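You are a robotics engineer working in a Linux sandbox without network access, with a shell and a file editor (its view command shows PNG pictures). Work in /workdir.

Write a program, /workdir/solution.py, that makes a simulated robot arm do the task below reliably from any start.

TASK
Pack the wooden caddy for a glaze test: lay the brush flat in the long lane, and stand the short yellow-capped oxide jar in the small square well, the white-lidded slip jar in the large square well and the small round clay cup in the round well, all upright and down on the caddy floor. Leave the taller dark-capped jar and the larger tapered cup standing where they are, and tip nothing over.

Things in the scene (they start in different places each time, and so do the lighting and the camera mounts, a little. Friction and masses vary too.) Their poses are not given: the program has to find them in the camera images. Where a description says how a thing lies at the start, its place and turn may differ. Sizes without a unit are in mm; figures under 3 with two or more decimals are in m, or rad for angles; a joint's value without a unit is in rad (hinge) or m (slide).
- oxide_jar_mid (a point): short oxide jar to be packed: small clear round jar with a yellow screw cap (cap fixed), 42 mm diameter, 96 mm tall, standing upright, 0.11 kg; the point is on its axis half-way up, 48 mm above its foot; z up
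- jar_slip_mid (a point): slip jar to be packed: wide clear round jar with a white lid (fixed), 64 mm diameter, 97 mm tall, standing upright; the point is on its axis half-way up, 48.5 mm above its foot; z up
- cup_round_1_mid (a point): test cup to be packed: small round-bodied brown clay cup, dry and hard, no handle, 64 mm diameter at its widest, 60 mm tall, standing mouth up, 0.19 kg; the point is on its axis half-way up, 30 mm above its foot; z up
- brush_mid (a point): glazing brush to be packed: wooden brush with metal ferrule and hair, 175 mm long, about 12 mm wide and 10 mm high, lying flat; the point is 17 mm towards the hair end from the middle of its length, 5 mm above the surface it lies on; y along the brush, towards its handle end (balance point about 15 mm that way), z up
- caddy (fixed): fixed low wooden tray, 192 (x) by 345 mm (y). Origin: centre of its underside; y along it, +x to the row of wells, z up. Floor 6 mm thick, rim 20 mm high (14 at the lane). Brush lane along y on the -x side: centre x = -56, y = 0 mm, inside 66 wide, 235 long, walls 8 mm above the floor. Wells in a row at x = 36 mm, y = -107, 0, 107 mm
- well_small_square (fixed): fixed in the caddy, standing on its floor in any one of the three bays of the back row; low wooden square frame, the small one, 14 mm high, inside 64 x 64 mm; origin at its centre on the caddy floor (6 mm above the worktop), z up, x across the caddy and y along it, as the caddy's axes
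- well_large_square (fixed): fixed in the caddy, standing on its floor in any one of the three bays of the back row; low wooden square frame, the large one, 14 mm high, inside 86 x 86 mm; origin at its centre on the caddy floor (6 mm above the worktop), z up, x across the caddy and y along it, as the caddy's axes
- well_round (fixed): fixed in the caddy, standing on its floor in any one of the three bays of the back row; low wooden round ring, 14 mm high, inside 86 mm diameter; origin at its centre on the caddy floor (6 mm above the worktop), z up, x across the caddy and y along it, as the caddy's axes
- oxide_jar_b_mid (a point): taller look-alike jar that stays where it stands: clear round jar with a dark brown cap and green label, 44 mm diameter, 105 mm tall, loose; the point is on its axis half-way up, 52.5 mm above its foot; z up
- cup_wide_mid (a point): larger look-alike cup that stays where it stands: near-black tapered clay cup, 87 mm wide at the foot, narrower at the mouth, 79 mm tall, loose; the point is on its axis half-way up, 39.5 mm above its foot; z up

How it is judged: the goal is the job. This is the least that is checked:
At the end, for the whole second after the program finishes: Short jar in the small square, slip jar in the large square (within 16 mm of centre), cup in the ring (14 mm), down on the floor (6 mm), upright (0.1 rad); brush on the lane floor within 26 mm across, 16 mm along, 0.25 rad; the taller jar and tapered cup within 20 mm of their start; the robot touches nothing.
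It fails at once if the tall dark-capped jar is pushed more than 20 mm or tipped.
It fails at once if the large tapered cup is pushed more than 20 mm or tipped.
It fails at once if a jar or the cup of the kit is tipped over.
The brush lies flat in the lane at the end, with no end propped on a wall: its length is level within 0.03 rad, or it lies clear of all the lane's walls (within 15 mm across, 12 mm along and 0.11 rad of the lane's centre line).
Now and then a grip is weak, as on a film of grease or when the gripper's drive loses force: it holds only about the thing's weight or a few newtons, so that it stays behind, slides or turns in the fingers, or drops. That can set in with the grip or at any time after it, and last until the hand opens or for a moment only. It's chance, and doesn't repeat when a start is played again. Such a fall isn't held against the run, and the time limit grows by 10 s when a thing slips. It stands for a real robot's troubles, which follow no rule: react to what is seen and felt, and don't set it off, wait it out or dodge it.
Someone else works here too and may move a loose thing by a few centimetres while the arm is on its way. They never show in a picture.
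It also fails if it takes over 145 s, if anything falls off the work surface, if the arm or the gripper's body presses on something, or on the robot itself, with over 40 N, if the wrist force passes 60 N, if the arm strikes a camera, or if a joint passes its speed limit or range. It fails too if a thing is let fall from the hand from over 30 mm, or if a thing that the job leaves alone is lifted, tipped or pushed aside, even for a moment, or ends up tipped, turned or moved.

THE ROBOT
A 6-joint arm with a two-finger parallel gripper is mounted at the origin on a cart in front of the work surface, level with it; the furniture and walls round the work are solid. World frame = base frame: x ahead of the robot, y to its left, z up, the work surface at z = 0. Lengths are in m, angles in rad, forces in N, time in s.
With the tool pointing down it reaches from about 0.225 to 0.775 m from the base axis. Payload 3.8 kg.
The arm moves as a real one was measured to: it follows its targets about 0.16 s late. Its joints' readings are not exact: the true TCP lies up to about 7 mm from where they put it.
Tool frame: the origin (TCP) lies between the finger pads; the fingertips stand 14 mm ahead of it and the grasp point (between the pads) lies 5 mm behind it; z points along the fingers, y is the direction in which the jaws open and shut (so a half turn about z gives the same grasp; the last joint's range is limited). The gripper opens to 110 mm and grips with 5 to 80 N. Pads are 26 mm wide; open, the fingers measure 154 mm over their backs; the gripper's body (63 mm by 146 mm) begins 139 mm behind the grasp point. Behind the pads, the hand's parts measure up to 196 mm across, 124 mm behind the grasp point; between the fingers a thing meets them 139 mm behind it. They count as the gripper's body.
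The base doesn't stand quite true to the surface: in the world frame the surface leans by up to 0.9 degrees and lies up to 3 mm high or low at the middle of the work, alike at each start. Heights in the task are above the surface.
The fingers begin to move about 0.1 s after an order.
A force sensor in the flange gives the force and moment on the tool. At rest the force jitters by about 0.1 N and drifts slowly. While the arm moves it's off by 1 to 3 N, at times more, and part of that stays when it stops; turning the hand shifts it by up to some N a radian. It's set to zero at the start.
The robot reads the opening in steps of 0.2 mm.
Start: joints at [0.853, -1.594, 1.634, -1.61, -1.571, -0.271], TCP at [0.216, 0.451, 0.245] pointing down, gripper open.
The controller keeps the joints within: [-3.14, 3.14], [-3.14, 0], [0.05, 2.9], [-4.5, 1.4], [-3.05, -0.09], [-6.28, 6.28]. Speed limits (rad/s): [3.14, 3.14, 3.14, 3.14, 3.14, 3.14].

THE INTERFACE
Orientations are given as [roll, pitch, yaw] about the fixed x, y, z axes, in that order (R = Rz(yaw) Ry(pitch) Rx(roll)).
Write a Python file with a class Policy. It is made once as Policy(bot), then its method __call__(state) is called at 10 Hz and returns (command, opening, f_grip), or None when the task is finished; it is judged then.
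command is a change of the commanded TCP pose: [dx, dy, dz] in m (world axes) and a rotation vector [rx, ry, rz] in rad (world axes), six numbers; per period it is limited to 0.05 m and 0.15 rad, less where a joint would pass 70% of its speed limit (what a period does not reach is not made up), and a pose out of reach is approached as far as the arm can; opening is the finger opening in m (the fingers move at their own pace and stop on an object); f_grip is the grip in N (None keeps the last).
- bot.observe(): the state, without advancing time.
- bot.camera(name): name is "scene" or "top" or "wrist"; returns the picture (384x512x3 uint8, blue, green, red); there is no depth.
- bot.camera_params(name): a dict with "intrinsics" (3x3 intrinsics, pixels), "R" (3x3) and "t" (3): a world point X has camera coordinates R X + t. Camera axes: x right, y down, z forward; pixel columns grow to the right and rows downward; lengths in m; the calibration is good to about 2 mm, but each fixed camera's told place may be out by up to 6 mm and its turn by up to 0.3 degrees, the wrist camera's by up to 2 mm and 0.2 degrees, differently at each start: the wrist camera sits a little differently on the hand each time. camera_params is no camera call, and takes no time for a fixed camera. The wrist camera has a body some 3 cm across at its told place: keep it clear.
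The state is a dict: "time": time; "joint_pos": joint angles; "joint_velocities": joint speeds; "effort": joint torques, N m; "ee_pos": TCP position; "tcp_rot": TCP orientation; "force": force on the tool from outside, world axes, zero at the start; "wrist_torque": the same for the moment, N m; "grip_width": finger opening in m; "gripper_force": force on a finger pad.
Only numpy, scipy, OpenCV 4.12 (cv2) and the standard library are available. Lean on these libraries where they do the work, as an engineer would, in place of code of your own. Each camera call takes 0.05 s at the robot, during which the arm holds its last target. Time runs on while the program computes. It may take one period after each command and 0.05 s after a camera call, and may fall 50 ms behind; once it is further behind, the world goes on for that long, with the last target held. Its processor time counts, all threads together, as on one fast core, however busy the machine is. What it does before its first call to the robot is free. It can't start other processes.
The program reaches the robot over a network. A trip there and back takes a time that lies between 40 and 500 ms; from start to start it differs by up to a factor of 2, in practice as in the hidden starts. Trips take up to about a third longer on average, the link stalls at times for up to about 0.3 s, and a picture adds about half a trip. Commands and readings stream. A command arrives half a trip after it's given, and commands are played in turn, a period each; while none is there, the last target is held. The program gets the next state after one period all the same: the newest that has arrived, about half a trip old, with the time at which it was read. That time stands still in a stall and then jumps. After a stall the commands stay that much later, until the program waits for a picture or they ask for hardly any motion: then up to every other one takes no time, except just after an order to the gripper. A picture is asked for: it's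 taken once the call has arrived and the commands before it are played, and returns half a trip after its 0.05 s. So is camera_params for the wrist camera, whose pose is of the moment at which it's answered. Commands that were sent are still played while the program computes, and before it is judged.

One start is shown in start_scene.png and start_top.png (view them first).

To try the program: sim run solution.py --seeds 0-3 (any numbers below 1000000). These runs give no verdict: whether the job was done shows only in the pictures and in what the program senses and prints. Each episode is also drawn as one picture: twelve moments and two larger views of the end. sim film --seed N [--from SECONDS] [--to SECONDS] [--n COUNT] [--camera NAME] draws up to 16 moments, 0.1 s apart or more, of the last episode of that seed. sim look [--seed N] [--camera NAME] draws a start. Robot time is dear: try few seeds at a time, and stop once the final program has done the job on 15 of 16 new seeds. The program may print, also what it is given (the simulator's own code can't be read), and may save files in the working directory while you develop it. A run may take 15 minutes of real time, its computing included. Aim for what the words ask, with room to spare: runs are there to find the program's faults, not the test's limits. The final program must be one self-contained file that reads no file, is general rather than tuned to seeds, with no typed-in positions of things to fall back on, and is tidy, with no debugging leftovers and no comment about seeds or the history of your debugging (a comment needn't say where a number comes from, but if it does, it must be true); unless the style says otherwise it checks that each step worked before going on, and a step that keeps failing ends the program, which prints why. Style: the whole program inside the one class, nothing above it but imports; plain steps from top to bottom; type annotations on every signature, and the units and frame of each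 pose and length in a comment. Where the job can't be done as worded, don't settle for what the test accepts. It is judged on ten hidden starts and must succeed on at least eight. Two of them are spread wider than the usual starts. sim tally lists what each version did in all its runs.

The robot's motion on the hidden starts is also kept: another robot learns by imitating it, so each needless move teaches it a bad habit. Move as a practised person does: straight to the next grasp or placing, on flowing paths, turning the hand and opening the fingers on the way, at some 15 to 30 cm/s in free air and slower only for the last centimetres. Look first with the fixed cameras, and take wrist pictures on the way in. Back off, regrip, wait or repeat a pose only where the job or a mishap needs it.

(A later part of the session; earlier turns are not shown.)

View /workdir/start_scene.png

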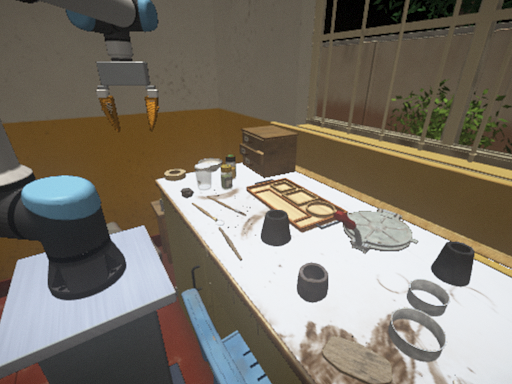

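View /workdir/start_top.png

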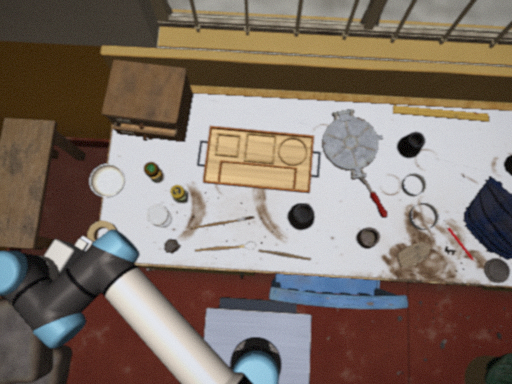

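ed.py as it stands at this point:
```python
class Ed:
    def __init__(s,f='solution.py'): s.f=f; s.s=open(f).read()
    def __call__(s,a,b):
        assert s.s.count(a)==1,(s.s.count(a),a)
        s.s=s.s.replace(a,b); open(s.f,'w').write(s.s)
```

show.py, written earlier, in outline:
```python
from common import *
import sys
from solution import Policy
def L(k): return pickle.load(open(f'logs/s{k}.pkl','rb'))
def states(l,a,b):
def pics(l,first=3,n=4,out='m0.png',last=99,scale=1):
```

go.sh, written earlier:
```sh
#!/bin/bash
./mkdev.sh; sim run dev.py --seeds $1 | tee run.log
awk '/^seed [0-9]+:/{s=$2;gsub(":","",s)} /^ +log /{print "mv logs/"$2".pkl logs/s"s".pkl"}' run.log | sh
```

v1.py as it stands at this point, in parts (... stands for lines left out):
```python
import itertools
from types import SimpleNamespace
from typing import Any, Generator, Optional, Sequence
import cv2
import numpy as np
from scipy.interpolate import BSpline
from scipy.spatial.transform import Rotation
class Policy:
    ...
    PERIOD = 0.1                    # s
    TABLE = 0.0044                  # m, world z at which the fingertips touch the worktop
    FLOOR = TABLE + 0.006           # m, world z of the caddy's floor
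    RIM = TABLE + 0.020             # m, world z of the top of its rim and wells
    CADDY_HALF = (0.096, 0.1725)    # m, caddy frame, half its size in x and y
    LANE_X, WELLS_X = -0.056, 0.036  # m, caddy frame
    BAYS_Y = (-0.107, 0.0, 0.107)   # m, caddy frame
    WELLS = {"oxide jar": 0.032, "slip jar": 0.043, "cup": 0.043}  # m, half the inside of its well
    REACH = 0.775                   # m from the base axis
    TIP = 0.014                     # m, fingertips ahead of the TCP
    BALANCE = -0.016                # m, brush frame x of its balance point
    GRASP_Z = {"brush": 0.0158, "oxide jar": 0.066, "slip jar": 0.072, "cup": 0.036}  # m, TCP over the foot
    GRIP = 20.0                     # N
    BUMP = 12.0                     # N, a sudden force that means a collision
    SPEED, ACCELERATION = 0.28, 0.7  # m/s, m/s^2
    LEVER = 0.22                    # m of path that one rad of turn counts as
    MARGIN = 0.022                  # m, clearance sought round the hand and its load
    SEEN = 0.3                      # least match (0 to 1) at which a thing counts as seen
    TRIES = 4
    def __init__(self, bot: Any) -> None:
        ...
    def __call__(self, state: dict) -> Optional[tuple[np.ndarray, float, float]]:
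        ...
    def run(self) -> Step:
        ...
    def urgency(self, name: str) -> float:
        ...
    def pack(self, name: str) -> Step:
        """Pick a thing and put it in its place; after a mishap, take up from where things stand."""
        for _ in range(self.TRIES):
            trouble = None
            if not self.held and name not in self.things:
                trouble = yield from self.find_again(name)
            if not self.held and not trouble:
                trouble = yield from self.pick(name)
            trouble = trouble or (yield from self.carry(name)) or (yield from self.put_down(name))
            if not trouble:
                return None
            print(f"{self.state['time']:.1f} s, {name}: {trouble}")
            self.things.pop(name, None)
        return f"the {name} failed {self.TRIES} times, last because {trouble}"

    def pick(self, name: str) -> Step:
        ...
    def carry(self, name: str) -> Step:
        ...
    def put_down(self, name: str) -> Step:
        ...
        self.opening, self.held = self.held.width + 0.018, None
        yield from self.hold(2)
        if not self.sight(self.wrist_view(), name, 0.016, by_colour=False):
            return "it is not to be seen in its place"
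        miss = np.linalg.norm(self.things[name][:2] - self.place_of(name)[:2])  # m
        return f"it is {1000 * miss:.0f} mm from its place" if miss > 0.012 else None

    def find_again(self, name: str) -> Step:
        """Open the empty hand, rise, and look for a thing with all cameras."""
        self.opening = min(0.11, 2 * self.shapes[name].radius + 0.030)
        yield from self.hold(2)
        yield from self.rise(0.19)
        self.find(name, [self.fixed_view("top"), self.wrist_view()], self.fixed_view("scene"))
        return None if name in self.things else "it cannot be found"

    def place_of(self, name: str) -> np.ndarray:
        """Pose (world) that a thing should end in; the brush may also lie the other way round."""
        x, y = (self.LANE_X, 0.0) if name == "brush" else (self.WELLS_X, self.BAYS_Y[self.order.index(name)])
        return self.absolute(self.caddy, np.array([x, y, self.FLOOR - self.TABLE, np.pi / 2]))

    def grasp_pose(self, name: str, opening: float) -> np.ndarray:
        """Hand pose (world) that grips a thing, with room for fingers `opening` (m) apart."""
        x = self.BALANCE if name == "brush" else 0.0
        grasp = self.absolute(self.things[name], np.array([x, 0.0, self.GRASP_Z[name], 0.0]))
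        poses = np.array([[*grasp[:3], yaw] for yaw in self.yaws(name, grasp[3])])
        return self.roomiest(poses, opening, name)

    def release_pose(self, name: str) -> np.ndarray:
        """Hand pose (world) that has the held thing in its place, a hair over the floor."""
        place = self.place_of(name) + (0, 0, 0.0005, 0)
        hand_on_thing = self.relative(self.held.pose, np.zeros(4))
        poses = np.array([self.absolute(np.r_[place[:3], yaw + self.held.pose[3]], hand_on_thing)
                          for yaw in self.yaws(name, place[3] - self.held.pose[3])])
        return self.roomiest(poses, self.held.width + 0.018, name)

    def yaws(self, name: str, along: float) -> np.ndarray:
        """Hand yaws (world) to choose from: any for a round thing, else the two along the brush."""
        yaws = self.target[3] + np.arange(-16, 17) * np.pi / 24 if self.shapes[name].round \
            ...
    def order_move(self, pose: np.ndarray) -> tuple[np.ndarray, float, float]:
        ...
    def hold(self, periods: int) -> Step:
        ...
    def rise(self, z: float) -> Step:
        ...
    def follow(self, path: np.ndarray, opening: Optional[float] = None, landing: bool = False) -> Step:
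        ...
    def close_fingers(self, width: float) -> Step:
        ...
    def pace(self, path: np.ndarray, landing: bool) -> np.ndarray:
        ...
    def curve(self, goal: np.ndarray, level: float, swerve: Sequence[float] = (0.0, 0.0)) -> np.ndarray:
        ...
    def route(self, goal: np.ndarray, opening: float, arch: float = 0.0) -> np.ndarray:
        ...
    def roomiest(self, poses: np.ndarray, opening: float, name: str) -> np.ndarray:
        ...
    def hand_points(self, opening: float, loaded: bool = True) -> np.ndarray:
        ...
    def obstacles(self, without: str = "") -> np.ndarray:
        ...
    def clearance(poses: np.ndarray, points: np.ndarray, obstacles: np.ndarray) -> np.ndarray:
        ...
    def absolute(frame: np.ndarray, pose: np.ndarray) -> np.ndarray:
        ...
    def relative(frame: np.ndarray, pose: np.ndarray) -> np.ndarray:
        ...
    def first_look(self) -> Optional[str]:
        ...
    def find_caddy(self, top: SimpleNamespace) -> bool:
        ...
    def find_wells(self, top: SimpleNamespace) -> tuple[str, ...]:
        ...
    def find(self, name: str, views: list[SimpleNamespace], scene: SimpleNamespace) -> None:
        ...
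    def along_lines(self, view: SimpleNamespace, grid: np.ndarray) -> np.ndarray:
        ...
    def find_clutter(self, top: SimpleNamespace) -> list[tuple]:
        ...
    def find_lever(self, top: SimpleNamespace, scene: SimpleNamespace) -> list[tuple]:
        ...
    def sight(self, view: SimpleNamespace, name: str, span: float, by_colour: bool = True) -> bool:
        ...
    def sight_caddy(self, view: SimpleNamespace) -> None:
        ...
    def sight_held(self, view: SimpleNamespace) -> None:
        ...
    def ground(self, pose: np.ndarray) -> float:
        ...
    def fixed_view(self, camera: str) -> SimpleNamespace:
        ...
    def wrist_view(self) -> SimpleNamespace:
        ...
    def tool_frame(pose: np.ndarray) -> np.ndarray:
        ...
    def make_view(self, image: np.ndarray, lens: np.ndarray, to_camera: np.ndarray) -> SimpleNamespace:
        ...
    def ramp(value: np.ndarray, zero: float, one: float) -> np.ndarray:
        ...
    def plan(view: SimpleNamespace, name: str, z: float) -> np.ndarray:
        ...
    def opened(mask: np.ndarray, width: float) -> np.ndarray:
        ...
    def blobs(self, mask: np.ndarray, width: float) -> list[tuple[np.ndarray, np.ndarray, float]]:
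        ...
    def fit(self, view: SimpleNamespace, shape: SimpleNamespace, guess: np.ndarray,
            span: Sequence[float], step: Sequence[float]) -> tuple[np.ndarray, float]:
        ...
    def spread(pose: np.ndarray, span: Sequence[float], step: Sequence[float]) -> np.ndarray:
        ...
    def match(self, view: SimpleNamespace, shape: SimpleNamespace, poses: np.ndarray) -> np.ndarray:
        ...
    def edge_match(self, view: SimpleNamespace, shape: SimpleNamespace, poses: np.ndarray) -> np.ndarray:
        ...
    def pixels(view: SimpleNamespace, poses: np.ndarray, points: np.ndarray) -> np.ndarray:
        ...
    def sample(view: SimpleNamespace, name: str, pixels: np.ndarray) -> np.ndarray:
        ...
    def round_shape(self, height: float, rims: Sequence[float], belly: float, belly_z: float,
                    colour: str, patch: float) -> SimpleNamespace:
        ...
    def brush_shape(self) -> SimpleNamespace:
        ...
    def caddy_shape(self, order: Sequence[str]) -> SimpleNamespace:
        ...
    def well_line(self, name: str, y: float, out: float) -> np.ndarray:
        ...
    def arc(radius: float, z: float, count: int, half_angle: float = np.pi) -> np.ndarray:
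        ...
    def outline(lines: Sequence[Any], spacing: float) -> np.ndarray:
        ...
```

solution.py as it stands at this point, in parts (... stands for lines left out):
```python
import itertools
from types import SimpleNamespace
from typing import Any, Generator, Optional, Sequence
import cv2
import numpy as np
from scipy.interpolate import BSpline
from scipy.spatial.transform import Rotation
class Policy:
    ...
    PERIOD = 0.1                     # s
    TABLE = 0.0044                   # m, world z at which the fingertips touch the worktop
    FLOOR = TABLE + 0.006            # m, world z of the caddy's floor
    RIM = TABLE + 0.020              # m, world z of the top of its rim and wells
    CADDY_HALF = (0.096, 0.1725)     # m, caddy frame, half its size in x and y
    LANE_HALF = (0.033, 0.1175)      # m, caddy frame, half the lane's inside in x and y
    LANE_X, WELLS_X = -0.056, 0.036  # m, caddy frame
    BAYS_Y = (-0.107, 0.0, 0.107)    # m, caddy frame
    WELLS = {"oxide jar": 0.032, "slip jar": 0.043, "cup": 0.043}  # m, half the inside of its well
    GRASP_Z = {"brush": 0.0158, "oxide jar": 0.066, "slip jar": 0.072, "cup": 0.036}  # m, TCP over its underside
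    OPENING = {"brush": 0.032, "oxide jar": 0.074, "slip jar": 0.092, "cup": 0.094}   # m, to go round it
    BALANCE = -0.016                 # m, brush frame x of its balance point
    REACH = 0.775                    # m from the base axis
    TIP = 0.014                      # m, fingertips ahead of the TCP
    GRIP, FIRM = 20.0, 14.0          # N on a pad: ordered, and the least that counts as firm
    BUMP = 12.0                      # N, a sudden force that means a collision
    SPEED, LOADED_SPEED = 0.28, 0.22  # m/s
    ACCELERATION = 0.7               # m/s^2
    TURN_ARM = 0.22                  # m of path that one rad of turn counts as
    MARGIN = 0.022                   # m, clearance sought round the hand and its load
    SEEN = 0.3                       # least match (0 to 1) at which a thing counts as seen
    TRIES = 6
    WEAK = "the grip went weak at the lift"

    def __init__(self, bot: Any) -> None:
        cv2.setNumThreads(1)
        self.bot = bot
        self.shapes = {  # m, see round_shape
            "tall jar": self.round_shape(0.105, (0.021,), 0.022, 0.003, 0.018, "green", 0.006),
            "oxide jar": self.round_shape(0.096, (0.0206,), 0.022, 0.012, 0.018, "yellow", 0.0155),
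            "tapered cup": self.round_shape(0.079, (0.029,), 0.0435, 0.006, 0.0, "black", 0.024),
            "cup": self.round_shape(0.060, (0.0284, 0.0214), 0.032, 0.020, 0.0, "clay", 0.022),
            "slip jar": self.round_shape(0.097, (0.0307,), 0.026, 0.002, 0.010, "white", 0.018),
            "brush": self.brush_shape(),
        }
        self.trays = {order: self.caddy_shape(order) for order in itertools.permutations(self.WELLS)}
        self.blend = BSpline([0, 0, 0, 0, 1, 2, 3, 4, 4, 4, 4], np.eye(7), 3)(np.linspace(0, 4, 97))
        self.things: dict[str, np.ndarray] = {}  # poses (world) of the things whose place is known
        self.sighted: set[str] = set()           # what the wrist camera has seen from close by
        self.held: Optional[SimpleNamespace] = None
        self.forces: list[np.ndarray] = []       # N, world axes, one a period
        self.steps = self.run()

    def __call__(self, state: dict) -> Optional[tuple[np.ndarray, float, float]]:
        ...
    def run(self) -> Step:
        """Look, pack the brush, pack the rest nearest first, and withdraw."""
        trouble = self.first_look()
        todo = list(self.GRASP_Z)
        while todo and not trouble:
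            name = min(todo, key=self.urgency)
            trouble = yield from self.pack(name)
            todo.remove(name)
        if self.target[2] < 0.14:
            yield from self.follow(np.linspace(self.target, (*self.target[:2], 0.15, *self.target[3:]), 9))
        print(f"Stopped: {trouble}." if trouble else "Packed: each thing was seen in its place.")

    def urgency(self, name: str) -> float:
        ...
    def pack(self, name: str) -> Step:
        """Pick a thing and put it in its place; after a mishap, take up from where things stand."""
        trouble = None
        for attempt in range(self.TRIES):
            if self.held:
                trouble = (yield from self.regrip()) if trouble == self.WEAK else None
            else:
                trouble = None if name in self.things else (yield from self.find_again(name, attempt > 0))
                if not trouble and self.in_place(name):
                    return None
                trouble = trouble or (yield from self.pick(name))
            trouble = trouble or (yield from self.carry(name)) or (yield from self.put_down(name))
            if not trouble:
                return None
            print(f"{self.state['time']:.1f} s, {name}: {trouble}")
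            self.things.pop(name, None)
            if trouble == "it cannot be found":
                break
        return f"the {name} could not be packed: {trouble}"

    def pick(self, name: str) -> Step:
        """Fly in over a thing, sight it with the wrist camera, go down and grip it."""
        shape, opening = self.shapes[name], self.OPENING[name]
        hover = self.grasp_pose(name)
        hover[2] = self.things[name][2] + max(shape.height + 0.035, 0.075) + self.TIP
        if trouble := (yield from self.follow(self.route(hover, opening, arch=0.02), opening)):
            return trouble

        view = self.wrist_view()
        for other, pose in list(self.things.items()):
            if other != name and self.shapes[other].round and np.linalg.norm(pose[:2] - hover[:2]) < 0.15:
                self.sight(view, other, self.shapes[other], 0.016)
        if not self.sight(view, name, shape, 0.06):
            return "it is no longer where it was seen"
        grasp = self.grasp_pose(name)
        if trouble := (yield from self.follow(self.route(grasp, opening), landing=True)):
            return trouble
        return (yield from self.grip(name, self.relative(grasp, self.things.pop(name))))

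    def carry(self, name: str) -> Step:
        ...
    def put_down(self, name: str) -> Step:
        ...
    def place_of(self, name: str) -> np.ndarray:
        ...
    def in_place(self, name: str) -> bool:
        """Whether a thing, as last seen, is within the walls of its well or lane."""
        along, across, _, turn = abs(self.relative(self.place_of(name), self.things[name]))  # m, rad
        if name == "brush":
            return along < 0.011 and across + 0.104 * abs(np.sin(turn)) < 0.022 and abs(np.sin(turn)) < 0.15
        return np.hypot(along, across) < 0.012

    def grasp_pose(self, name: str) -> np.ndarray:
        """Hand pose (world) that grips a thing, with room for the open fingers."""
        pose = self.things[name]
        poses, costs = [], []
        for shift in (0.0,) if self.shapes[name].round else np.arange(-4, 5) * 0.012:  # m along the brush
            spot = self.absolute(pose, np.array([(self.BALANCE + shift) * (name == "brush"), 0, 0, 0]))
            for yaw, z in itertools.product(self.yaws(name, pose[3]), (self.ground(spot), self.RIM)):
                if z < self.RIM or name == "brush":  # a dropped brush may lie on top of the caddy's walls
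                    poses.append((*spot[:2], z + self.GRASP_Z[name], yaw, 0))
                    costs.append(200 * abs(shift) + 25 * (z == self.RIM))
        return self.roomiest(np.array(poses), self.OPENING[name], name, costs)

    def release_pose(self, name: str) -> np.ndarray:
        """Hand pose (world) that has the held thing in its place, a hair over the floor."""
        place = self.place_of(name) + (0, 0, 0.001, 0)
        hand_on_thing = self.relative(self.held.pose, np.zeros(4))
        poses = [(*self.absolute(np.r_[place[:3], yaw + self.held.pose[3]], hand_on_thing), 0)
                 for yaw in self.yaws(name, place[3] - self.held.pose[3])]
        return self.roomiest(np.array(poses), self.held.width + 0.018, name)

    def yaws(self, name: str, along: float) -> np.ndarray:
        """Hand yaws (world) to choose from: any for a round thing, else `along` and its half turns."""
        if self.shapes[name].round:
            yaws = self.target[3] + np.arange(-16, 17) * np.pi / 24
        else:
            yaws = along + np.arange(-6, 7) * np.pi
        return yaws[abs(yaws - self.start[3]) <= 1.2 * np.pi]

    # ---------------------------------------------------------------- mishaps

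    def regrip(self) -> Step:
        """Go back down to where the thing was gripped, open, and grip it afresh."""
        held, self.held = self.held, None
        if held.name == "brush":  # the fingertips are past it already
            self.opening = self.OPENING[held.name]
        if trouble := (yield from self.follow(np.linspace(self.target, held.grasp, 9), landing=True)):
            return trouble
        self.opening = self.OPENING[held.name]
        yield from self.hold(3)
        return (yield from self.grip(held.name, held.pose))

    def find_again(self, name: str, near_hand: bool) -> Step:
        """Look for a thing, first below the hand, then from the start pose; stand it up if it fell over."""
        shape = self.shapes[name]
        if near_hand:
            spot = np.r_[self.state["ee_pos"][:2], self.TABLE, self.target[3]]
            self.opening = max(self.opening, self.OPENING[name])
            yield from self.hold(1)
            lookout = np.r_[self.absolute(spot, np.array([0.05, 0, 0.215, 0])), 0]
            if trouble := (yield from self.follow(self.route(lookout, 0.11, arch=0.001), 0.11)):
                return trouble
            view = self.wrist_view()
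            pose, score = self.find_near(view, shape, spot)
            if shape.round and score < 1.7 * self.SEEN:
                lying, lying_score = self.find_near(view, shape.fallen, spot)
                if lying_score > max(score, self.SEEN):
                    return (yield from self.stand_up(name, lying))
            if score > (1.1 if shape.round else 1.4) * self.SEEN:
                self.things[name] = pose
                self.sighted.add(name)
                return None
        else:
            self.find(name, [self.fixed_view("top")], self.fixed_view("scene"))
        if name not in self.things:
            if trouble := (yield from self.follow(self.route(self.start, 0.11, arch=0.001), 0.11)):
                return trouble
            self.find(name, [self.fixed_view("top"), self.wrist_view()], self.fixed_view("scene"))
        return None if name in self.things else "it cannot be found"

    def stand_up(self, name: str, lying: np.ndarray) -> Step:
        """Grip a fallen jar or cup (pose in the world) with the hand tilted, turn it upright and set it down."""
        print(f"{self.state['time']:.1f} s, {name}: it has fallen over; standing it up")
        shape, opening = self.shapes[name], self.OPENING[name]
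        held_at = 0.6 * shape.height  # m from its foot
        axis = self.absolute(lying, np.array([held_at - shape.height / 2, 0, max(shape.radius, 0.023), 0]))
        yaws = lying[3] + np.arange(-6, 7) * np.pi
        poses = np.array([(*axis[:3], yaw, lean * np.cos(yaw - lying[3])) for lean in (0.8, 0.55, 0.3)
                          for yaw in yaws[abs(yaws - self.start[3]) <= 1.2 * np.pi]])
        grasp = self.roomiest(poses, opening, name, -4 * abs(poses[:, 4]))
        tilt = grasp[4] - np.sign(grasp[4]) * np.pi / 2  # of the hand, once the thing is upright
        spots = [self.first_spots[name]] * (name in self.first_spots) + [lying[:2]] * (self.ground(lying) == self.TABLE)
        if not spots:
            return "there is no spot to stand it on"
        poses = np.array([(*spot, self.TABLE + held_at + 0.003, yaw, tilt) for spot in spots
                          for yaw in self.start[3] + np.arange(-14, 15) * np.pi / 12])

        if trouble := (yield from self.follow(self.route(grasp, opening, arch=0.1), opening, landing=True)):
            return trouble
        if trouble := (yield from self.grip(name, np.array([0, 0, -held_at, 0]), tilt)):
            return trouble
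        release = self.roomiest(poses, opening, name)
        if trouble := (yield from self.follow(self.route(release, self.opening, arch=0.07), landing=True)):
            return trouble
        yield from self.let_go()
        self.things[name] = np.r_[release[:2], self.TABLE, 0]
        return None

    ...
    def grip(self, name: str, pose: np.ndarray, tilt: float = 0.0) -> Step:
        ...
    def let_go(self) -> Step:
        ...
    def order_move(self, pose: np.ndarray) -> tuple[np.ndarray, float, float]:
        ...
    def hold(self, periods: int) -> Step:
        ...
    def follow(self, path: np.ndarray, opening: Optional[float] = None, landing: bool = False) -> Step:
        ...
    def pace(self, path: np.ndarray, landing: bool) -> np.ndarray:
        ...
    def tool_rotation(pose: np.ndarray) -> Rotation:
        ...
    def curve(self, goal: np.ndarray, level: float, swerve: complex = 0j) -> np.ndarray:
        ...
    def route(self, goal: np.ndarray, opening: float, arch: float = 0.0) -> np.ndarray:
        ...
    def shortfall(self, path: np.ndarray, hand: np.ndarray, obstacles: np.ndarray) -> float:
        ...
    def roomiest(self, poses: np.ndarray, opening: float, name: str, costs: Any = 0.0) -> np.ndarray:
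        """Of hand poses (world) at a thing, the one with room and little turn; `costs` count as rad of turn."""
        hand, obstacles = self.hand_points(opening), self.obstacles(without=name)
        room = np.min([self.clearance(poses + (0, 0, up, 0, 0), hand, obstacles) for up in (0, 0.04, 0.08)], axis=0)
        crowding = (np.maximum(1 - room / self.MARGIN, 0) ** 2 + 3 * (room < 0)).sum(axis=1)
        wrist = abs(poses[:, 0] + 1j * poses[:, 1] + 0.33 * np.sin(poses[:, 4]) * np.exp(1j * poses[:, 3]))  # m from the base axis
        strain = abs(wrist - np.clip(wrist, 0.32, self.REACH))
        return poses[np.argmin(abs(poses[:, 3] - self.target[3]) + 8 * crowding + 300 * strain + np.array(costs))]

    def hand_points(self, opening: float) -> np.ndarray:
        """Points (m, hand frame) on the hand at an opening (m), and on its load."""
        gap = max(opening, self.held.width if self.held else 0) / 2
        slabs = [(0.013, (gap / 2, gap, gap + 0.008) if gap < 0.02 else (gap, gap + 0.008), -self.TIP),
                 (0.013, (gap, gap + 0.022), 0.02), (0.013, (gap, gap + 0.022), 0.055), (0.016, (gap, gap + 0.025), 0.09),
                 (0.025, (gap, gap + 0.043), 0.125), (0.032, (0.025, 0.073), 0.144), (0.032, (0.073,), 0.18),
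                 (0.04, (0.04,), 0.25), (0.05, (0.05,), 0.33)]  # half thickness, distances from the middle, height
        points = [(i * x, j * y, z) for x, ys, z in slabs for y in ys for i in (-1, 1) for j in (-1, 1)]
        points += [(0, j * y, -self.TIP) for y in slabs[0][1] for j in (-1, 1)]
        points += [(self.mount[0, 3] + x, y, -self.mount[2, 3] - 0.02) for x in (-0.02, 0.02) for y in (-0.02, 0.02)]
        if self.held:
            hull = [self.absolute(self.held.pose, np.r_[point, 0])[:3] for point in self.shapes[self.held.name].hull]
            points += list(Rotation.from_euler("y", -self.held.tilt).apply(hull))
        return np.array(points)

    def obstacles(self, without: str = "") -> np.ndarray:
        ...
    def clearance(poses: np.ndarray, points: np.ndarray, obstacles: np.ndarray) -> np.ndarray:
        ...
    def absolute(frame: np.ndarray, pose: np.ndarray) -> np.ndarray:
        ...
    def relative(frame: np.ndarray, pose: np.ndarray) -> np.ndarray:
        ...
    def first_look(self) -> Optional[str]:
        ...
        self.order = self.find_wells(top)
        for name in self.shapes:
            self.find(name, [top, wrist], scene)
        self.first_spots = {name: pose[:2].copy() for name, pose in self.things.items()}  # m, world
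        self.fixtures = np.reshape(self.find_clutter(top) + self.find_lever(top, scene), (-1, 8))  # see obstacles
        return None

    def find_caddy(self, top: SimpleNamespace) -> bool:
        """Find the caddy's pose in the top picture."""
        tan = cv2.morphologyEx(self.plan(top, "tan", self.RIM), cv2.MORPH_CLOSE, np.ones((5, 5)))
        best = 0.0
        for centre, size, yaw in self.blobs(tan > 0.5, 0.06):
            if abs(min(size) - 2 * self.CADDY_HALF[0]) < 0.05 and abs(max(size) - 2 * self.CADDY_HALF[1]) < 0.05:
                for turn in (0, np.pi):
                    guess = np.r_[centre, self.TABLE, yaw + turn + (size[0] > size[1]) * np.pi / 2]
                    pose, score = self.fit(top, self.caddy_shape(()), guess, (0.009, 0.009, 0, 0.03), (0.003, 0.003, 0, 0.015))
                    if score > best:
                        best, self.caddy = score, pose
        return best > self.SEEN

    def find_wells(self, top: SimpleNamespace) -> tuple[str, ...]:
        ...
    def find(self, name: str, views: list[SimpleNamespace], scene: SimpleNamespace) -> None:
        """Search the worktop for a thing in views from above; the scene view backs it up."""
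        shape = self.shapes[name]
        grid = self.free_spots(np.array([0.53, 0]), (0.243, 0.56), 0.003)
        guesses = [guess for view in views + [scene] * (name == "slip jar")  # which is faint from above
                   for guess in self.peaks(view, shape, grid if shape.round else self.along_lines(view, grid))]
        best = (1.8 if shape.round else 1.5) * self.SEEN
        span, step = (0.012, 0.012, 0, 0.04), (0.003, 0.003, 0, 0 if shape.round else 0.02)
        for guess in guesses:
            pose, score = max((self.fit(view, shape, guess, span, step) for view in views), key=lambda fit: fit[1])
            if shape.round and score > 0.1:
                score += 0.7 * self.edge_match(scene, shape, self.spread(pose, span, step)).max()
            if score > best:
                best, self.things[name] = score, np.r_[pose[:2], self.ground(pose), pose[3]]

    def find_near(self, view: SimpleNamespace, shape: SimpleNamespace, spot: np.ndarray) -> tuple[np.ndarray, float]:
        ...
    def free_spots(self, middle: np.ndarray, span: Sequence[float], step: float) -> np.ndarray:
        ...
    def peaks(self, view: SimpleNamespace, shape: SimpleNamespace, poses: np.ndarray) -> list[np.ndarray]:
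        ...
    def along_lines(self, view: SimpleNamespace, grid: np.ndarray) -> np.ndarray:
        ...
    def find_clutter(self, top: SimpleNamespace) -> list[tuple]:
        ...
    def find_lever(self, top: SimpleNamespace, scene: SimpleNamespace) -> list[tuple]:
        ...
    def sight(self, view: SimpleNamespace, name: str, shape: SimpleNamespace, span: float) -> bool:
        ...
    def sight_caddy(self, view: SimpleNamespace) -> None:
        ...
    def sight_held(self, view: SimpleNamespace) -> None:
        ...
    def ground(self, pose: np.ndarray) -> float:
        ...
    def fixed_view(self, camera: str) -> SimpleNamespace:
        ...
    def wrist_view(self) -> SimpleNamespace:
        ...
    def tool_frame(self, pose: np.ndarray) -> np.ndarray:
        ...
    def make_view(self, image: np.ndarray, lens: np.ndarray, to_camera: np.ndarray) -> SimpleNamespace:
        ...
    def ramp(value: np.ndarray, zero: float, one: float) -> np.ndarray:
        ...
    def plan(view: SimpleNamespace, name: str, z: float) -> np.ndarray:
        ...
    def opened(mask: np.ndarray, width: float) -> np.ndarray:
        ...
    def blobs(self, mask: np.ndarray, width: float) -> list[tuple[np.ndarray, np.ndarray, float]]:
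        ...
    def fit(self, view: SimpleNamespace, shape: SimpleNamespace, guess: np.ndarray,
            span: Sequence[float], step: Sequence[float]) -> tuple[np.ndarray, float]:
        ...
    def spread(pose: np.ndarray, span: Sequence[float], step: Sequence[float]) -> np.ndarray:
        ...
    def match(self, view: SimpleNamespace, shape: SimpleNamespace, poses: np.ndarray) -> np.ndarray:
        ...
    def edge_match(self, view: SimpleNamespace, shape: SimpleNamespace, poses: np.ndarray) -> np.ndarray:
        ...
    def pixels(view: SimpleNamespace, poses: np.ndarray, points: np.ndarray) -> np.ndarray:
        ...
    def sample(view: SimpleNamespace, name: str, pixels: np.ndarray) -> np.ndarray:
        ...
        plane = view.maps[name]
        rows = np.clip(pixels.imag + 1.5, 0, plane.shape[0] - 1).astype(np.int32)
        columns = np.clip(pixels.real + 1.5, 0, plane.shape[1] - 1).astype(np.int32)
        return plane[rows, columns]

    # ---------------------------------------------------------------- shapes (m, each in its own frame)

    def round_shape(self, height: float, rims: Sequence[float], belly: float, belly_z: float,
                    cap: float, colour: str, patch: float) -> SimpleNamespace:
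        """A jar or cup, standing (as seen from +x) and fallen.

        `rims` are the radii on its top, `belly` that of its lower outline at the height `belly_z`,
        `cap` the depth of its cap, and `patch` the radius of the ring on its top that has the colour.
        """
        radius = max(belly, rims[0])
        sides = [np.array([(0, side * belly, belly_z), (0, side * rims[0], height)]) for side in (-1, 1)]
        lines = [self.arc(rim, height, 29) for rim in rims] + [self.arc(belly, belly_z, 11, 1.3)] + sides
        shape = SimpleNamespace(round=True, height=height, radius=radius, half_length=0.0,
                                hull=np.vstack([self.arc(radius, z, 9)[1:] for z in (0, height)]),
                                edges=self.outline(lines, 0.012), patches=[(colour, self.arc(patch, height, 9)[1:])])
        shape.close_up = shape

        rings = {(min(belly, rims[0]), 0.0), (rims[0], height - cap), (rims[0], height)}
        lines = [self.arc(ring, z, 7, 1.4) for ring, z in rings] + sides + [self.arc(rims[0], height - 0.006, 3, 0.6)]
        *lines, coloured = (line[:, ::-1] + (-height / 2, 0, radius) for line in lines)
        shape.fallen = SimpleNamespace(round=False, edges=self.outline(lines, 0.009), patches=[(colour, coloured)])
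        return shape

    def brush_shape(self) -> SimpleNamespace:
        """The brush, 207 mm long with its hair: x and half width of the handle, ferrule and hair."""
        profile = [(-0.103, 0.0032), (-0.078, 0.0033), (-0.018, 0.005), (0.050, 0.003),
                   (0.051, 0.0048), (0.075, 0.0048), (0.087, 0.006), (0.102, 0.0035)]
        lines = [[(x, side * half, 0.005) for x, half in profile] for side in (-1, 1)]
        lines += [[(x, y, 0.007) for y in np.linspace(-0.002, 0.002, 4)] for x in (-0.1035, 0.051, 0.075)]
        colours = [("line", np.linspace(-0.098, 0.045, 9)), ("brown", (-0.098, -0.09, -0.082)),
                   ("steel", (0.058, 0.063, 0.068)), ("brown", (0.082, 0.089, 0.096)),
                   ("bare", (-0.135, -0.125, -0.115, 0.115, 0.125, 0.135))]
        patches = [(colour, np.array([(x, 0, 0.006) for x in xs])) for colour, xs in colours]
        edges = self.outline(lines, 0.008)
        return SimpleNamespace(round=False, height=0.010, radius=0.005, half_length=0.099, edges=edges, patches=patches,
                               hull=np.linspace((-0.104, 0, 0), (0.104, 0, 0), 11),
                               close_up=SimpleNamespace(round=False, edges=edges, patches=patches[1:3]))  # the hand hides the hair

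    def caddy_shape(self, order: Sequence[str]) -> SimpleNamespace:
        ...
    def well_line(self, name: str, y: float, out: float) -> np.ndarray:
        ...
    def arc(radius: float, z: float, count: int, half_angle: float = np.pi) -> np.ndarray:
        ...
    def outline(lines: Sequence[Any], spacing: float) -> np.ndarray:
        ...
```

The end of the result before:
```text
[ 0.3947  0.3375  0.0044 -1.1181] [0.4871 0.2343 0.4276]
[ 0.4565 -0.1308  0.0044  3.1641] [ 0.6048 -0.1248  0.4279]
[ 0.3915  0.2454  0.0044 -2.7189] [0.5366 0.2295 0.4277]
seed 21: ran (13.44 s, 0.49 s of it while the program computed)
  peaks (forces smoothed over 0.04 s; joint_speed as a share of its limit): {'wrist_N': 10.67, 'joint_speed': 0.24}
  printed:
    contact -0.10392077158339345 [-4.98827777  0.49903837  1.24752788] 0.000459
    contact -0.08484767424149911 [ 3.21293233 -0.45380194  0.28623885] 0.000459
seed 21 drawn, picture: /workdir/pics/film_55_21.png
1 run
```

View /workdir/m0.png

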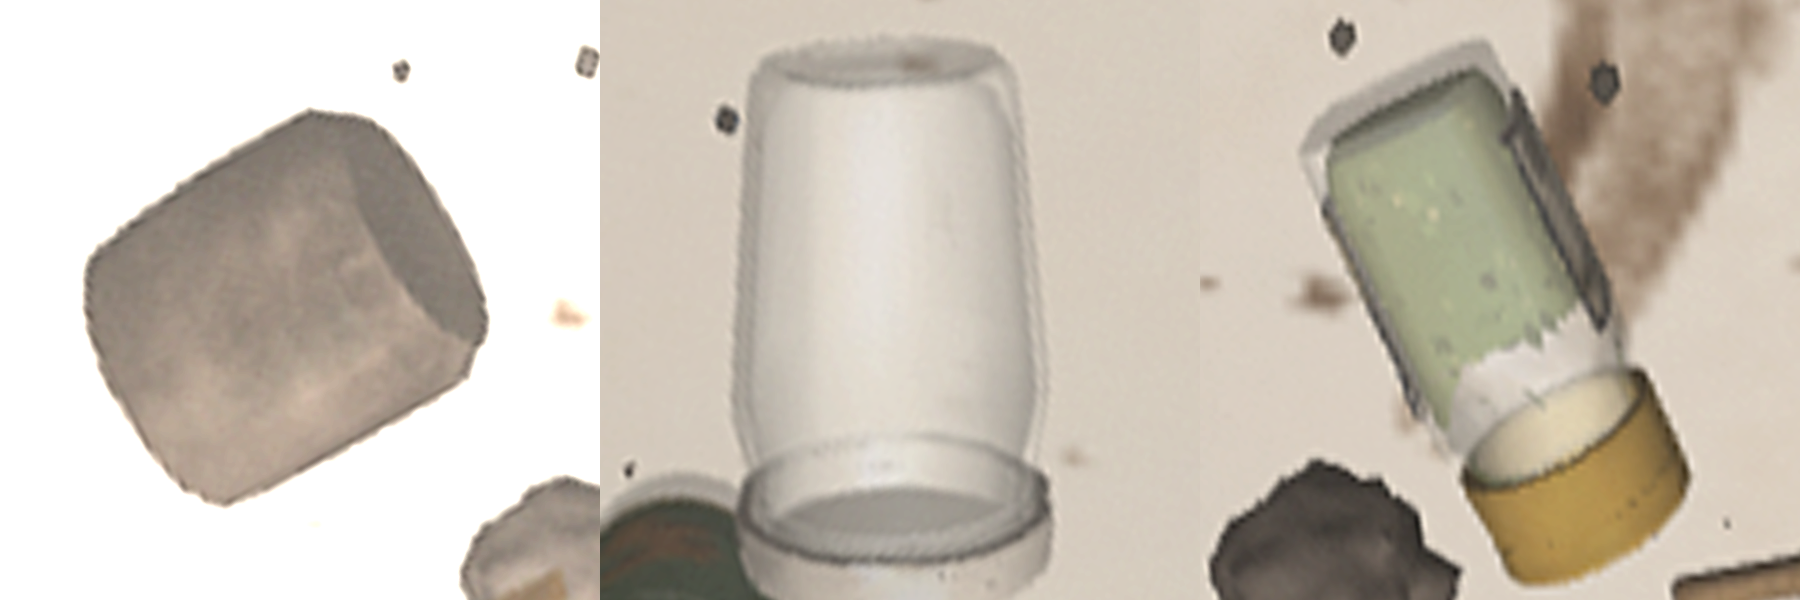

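```bash
cd /workdir; export OMP_NUM_THREADS=1 OPENBLAS_NUM_THREADS=1; python3 - <<'E'
from ed import Ed
rep=Ed()
def between(a,b): return rep.s[rep.s.index(a):rep.s.index(b)]
rep(between('            "tall jar": self.round','            "brush": self.brush_shape'),'''            "tall jar": self.round_shape([(0.022, 0.003), (0.021, 0.105)], 0, "green", 0.006),
            "oxide jar": self.round_shape([(0.021, 0), (0.022, 0.012), (0.0206, 0.096)], 1, "yellow", 0.0155, cap=0.018),
            "tapered cup": self.round_shape([(0.0435, 0.006), (0.029, 0.079)], 0, "black", 0.024),
            "cup": self.round_shape([(0.023, 0), (0.030, 0.009), (0.032, 0.020), (0.0284, 0.060)], 2, "clay", 0.022,
                                    mouth=(0.0210, 0.0217)),
            "slip jar": self.round_shape([(0.026, 0), (0.031, 0.072), (0.0307, 0.097)], 0, "white", 0.018, cap=0.012),
''')
rep(between("    def round_shape(","    def brush_shape("),'''    def round_shape(self, profile: Sequence[tuple[float, float]], belly: int, colour: str, patch: float,
                    cap: float = 0.0, mouth: Sequence[float] = ()) -> SimpleNamespace:
        """A jar or cup, standing (as seen from +x) and fallen.

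        `profile` lists (radius, z) from foot to top, and its entry `belly` is the lower outline seen from above.
        `patch` is the radius at which its top has the colour, `cap` its cap's depth, `mouth` the radii of its hollow.
        """
        (top, height), radius = profile[-1], max(profile)[0]
        sides = [np.array([(0, side * r, z) for r, z in profile]) for side in (-1, 1)]
        lines = [self.arc(rim, height, 29) for rim in (top, *mouth)] + [self.arc(*profile[belly], 11, 1.3)]
        shape = SimpleNamespace(round=True, height=height, radius=radius, half_length=0.0,
                                hull=np.vstack([self.arc(radius, z, 9)[1:] for z in (0, height)]),
                                edges=self.outline(lines + [side[belly:] for side in sides], 0.012),
                                patches=[(colour, self.arc(patch, height, 9)[1:])])
        shape.close_up = shape

        lines = [self.arc(*ring, 9, 1.4) for ring in {profile[0], (top, height - cap), (top, height)}]
        lines += sides + [self.arc(top, height - 0.006, 3, 0.6)]
        *lines, coloured = (line[:, ::-1] + (-height / 2, 0, radius) for line in lines)
        shape.fallen = SimpleNamespace(round=False, edges=self.outline(lines, 0.006), patches=[(colour, coloured)])
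        return shape

''')
rep(between("    def grasp_pose(","    def release_pose("),'''    def grasp_pose(self, name: str) -> np.ndarray:
        """Hand pose (world) that grips a thing, with room for the open fingers."""
        pose = self.things[name]
        if self.shapes[name].round:
            poses = [(*pose[:2], pose[2] + self.GRASP_Z[name], yaw, 0) for yaw in self.any_yaws()]
            return self.roomiest(np.array(poses), self.OPENING[name], name)
        # The brush is gripped at its balance point, unless it has dropped beside or onto the caddy's walls.
        poses, costs = [], []
        for along, aside in itertools.product(np.arange(-6, 5) * 0.012, (0, -0.007, 0.007, -0.012, 0.012)):  # m, brush frame
            spot = self.absolute(pose, np.array([self.BALANCE + along, aside, 0, 0]))
            for yaw, z in itertools.product(self.half_turns(pose[3]), (self.ground(spot), self.RIM)):
                poses.append((*spot[:2], z + self.GRASP_Z[name], yaw, 0))
                costs.append(200 * abs(along) + 600 * abs(aside) + 30 * (z == self.RIM))
        return self.roomiest(np.array(poses), self.OPENING[name], name, costs)

''')
rep('''        poses = [(*self.absolute(np.r_[place[:3], yaw + self.held.pose[3]], hand_on_thing), 0)
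                 for yaw in self.yaws(name, place[3] - self.held.pose[3])]
''','''        yaws = self.any_yaws() if self.shapes[name].round else self.half_turns(place[3] - self.held.pose[3])
        poses = [(*self.absolute(np.r_[place[:3], yaw + self.held.pose[3]], hand_on_thing), 0) for yaw in yaws]
''')
rep(between("    def yaws(","    # ---------------------------------------------------------------- mishaps"),'''    def any_yaws(self) -> np.ndarray:
        """Hand yaws (world) all round, the present one among them."""
        yaws = self.target[3] + np.arange(-48, 49) * np.pi / 24
        return yaws[abs(yaws - self.start[3]) <= 1.2 * np.pi]

    def half_turns(self, yaw: float) -> np.ndarray:
        """Hand yaws (world) that differ from `yaw` by half turns."""
        yaws = yaw + np.arange(-8, 9) * np.pi
        return yaws[abs(yaws - self.start[3]) <= 1.2 * np.pi]

''')
rep('''        yaws = lying[3] + np.arange(-6, 7) * np.pi
        poses = np.array([(*axis[:3], yaw, lean * np.cos(yaw - lying[3])) for lean in (0.8, 0.55, 0.3)
                          for yaw in yaws[abs(yaws - self.start[3]) <= 1.2 * np.pi]])
''','''        poses = np.array([(*axis[:3], yaw, lean * np.cos(yaw - lying[3]))
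                          for lean in (0.8, 0.55, 0.3) for yaw in self.half_turns(lying[3])])
''')
rep('''yaw, tilt) for spot in spots
                          for yaw in self.start[3] + np.arange(-14, 15) * np.pi / 12])''','''yaw, tilt) for spot in spots for yaw in self.any_yaws()])''')
rep("self.relative(grasp, self.things.pop(name))))","self.relative(grasp, self.things.pop(name)) * (1, 0, 1, 1)))  # the jaws centre it")
rep(between("        hand, obstacles = self.hand_points(opening), self.obstacles(without=name)","    def hand_points("),'''        wrist = abs(poses[:, 0] + 1j * poses[:, 1] + 0.33 * np.sin(poses[:, 4]) * np.exp(1j * poses[:, 3]))  # m from the base axis
        costs = abs(poses[:, 3] - self.target[3]) + 300 * abs(wrist - np.clip(wrist, 0.32, self.REACH)) + np.array(costs)
        hand, obstacles = self.hand_points(opening), self.obstacles(without=name)
        best_cost, best = np.inf, None
        for index in np.argsort(costs):
            if costs[index] >= best_cost:
                break
            room = self.clearance(poses[index] + np.outer((0, 0.04, 0.08), (0, 0, 1, 0, 0)), hand, obstacles).min(axis=0)  # m
            cost = costs[index] + 8 * (np.maximum(1 - room / self.MARGIN, 0) ** 2 + 3 * (room < 0)).sum()
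            if cost < best_cost:
                best_cost, best = cost, poses[index]
        return best

''')
rep("(gap / 2, gap, gap + 0.008) if gap < 0.02 else (gap, gap + 0.008)","(gap / 2, gap, gap + 0.007) if gap < 0.02 else (gap, gap + 0.007)")
rep("(0.013, (gap, gap + 0.022), 0.02), (0.013, (gap, gap + 0.022), 0.055)","(0.013, (gap, gap + 0.016), 0.02), (0.013, (gap, gap + 0.022), 0.055)")
rep('''        grid = self.free_spots(np.array([0.53, 0]), (0.243, 0.56), 0.003)
''','''        grid = self.free_spots(np.array([0.53, 0]), (0.264 if shape.round else 0.24, 0.56), 0.003)  # m, world
''')
rep('''            name = min(todo, key=self.urgency)
''','''            name = min(todo, key=self.urgency)
''')
rep('''            todo.remove(name)
''','''            todo.remove(name)
            if todo and not trouble:
                self.find_missing()
''')
rep('''    def find_caddy(''','''    def find_missing(self) -> None:
        """Look again with the fixed cameras for whatever the arm hid before."""
        if missing := [name for name in self.shapes if name not in self.things]:
            top, scene = self.fixed_view("top"), self.fixed_view("scene")
            for name in missing:
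                self.find(name, [top], scene)

    def find_caddy(''')
rep(between("    def find_again(","    def stand_up("),'''    def find_again(self, name: str) -> Step:
        """Look for a thing, first below the hand, then from the start pose; stand it up if it fell over."""
        shape = self.shapes[name]
        spot = np.r_[self.state["ee_pos"][:2], self.TABLE, self.target[3]]  # world, below the hand
        self.opening = max(self.opening, self.OPENING[name])
        yield from self.hold(1)
        lookout = np.r_[self.absolute(spot, np.array([0.05, 0, 0.215, 0])), 0]
        if trouble := (yield from self.follow(self.route(lookout, 0.11, arch=0.001), 0.11)):
            return trouble
        view = self.wrist_view()
        pose, score = self.find_near(view, shape, spot)
        if shape.round and score < 1.7 * self.SEEN:
            lying, lying_score = self.find_near(view, shape.fallen, spot)
            if lying_score > max(score, 1.25 * self.SEEN):
                return (yield from self.stand_up(name, lying))
        if score > (1.1 if shape.round else 1.4) * self.SEEN:
            self.things[name] = pose
            self.sighted.add(name)
            return None

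        if trouble := (yield from self.follow(self.route(self.start, 0.11, arch=0.001))):
            return trouble
        self.find(name, [self.fixed_view("top"), self.wrist_view()], self.fixed_view("scene"))
        return None if name in self.things else self.LOST

''')
rep("self.find_again(name, attempt > 0)","self.find_again(name)")
rep("for attempt in range(self.TRIES)","for _ in range(self.TRIES)")
rep('if trouble == "it cannot be found":','if trouble == self.LOST:')
rep('''    WEAK = "the grip went weak at the lift"
''','''    WEAK, LOST = "the grip went weak at the lift", "it cannot be found"
''')
E
cat > t11.py <<'E'
from show import *
l=L('d14');P.caddy=l['caddy'];P.things={}
for nm in ('cup','slip jar','oxide jar'):
  f=max((f for f in l['fits'] if f[1]==nm+' fallen'),key=lambda f:f[4]);v=P.make_view(*l['views'][f[0]][1:]);sh=P.shapes[nm].fallen
  p,s=P.find_near(v,sh,f[3]);print(nm,p,s,P.fit(v,sh,p+(0,0,0,np.pi),(.01,.01,0,.15),(.001,.001,0,.03))[1],P.find_near(v,P.shapes[nm],f[3])[1])
for k in ('d14',14,15,16,17,12,13):
  l=L(k);print(k,[(nm[:3],round(sc,2),round(P.fit(P.make_view(*l['views'][vn][1:]),P.shapes[nm],p,(.004,.004,0,0),(.002,.002,0,0))[1],2)) for vn,nm,g,p,sc,span in l['fits'] if nm in P.WELLS and span[0] in (.06,.004)])
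E
python3 t11.py; python3 t2.py 'range(24)' | grep -v '\[\]$'; ./go.sh 18-21
```

```text
cup [0.3947 0.337  0.0044 2.1544] 0.5920025110244751 0.47865137457847595 0.33544423082727737
slip jar [ 0.457  -0.1288  0.0044  3.1866] 0.4644735736713221 0.2624228647389269 0.2559058479133399
oxide jar [ 0.3915  0.2459  0.0044 -2.7114] 0.5119088121391596 0.0 0.11180972937084023
d14 [('oxi', 0.6, 0.6), ('oxi', 0.65, 0.65), ('oxi', 0.59, 0.59), ('sli', 0.58, 0.56), ('sli', 0.51, 0.53), ('sli', 0.57, 0.61), ('cup', 0.61, 0.59), ('cup', 0.35, 0.31), ('cup', 0.29, 0.25)]
14 [('oxi', 0.63, 0.63), ('oxi', 0.68, 0.68), ('sli', 0.49, 0.52), ('sli', 0.56, 0.55), ('cup', 0.62, 0.59), ('cup', 0.58, 0.55)]
15 [('cup', 0.61, 0.57), ('cup', 0.56, 0.54), ('oxi', 0.67, 0.67), ('oxi', 0.62, 0.62), ('sli', 0.51, 0.51), ('sli', 0.54, 0.56)]
16 [('oxi', 0.62, 0.62), ('oxi', 0.67, 0.67), ('sli', 0.48, 0.5), ('sli', 0.54, 0.56), ('cup', 0.62, 0.59), ('cup', 0.62, 0.59)]
17 [('oxi', 0.68, 0.68), ('oxi', 0.62, 0.62), ('cup', 0.59, 0.56), ('cup', 0.58, 0.53), ('sli', 0.53, 0.52), ('sli', 0.54, 0.53)]
12 [('oxi', 0.6, 0.6), ('oxi', 0.64, 0.64), ('sli', 0.47, 0.5), ('sli', 0.49, 0.49), ('cup', 0.61, 0.6), ('cup', 0.58, 0.56)]
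13 [('cup', 0.6, 0.56), ('cup', 0.25, 0.31), ('oxi', 0.75, 0.75), ('oxi', 0.56, 0.56), ('sli', 0.49, 0.5), ('sli', 0.55, 0.56)]
seed 18: ran (69.23 s, 6.14 s of it while the program computed)
  peaks (forces smoothed over 0.04 s; joint_speed as a share of its limit): {'wrist_N': 2.29, 'joint_speed': 0.29}; upsets: ['oxide_jar was moved 35 mm at 2.4 s']
  printed:
    5.0 s, brush: the grip went weak at the lift
    18.7 s, slip jar: it is no longer where it was seen
    29.1 s, slip jar: it is no longer where it was seen
    39.6 s, slip jar: it is no longer where it was seen
    50.1 s, slip jar: it is no longer where it was seen
    60.6 s, slip jar: it is no longer where it was seen
    67.1 s, slip jar: the fingers closed to 0 mm, which is not its width
    Stopped: the slip jar could not be packed: the fingers closed to 0 mm, which is not its width.
    log 25007722
seed 19: ran (33.82 s, 0.63 s of it while the program computed)
  peaks (forces smoothed over 0.04 s; joint_speed as a share of its limit): {'wrist_N': 4.0, 'joint_speed': 0.37}
  printed:
    Packed: each thing was seen in its place.
    log 25007646
seed 20: ran (35.33 s, 0.59 s of it while the program computed)
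  peaks (forces smoothed over 0.04 s; joint_speed as a share of its limit): {'wrist_N': 5.15, 'joint_speed': 0.29}; upsets: ['oxide_jar was moved 26 mm at 1.9 s']
  printed:
    Packed: each thing was seen in its place.
    log 25007655
seed 21: ran (35.14 s, 0.55 s of it while the program computed)
  peaks (forces smoothed over 0.04 s; joint_speed as a share of its limit): {'wrist_N': 17.47, 'joint_speed': 0.4}
  printed:
    19.2 s, oxide jar: the grip went weak at the lift
    Packed: each thing was seen in its place.
    log 25007670
seed 18 drawn, picture: /workdir/pics/film_59_18.png
seed 19 drawn, picture: /workdir/pics/film_59_19.png
seed 20 drawn, picture: /workdir/pics/film_59_20.png
seed 21 drawn, picture: /workdir/pics/film_59_21.png
4 run
```

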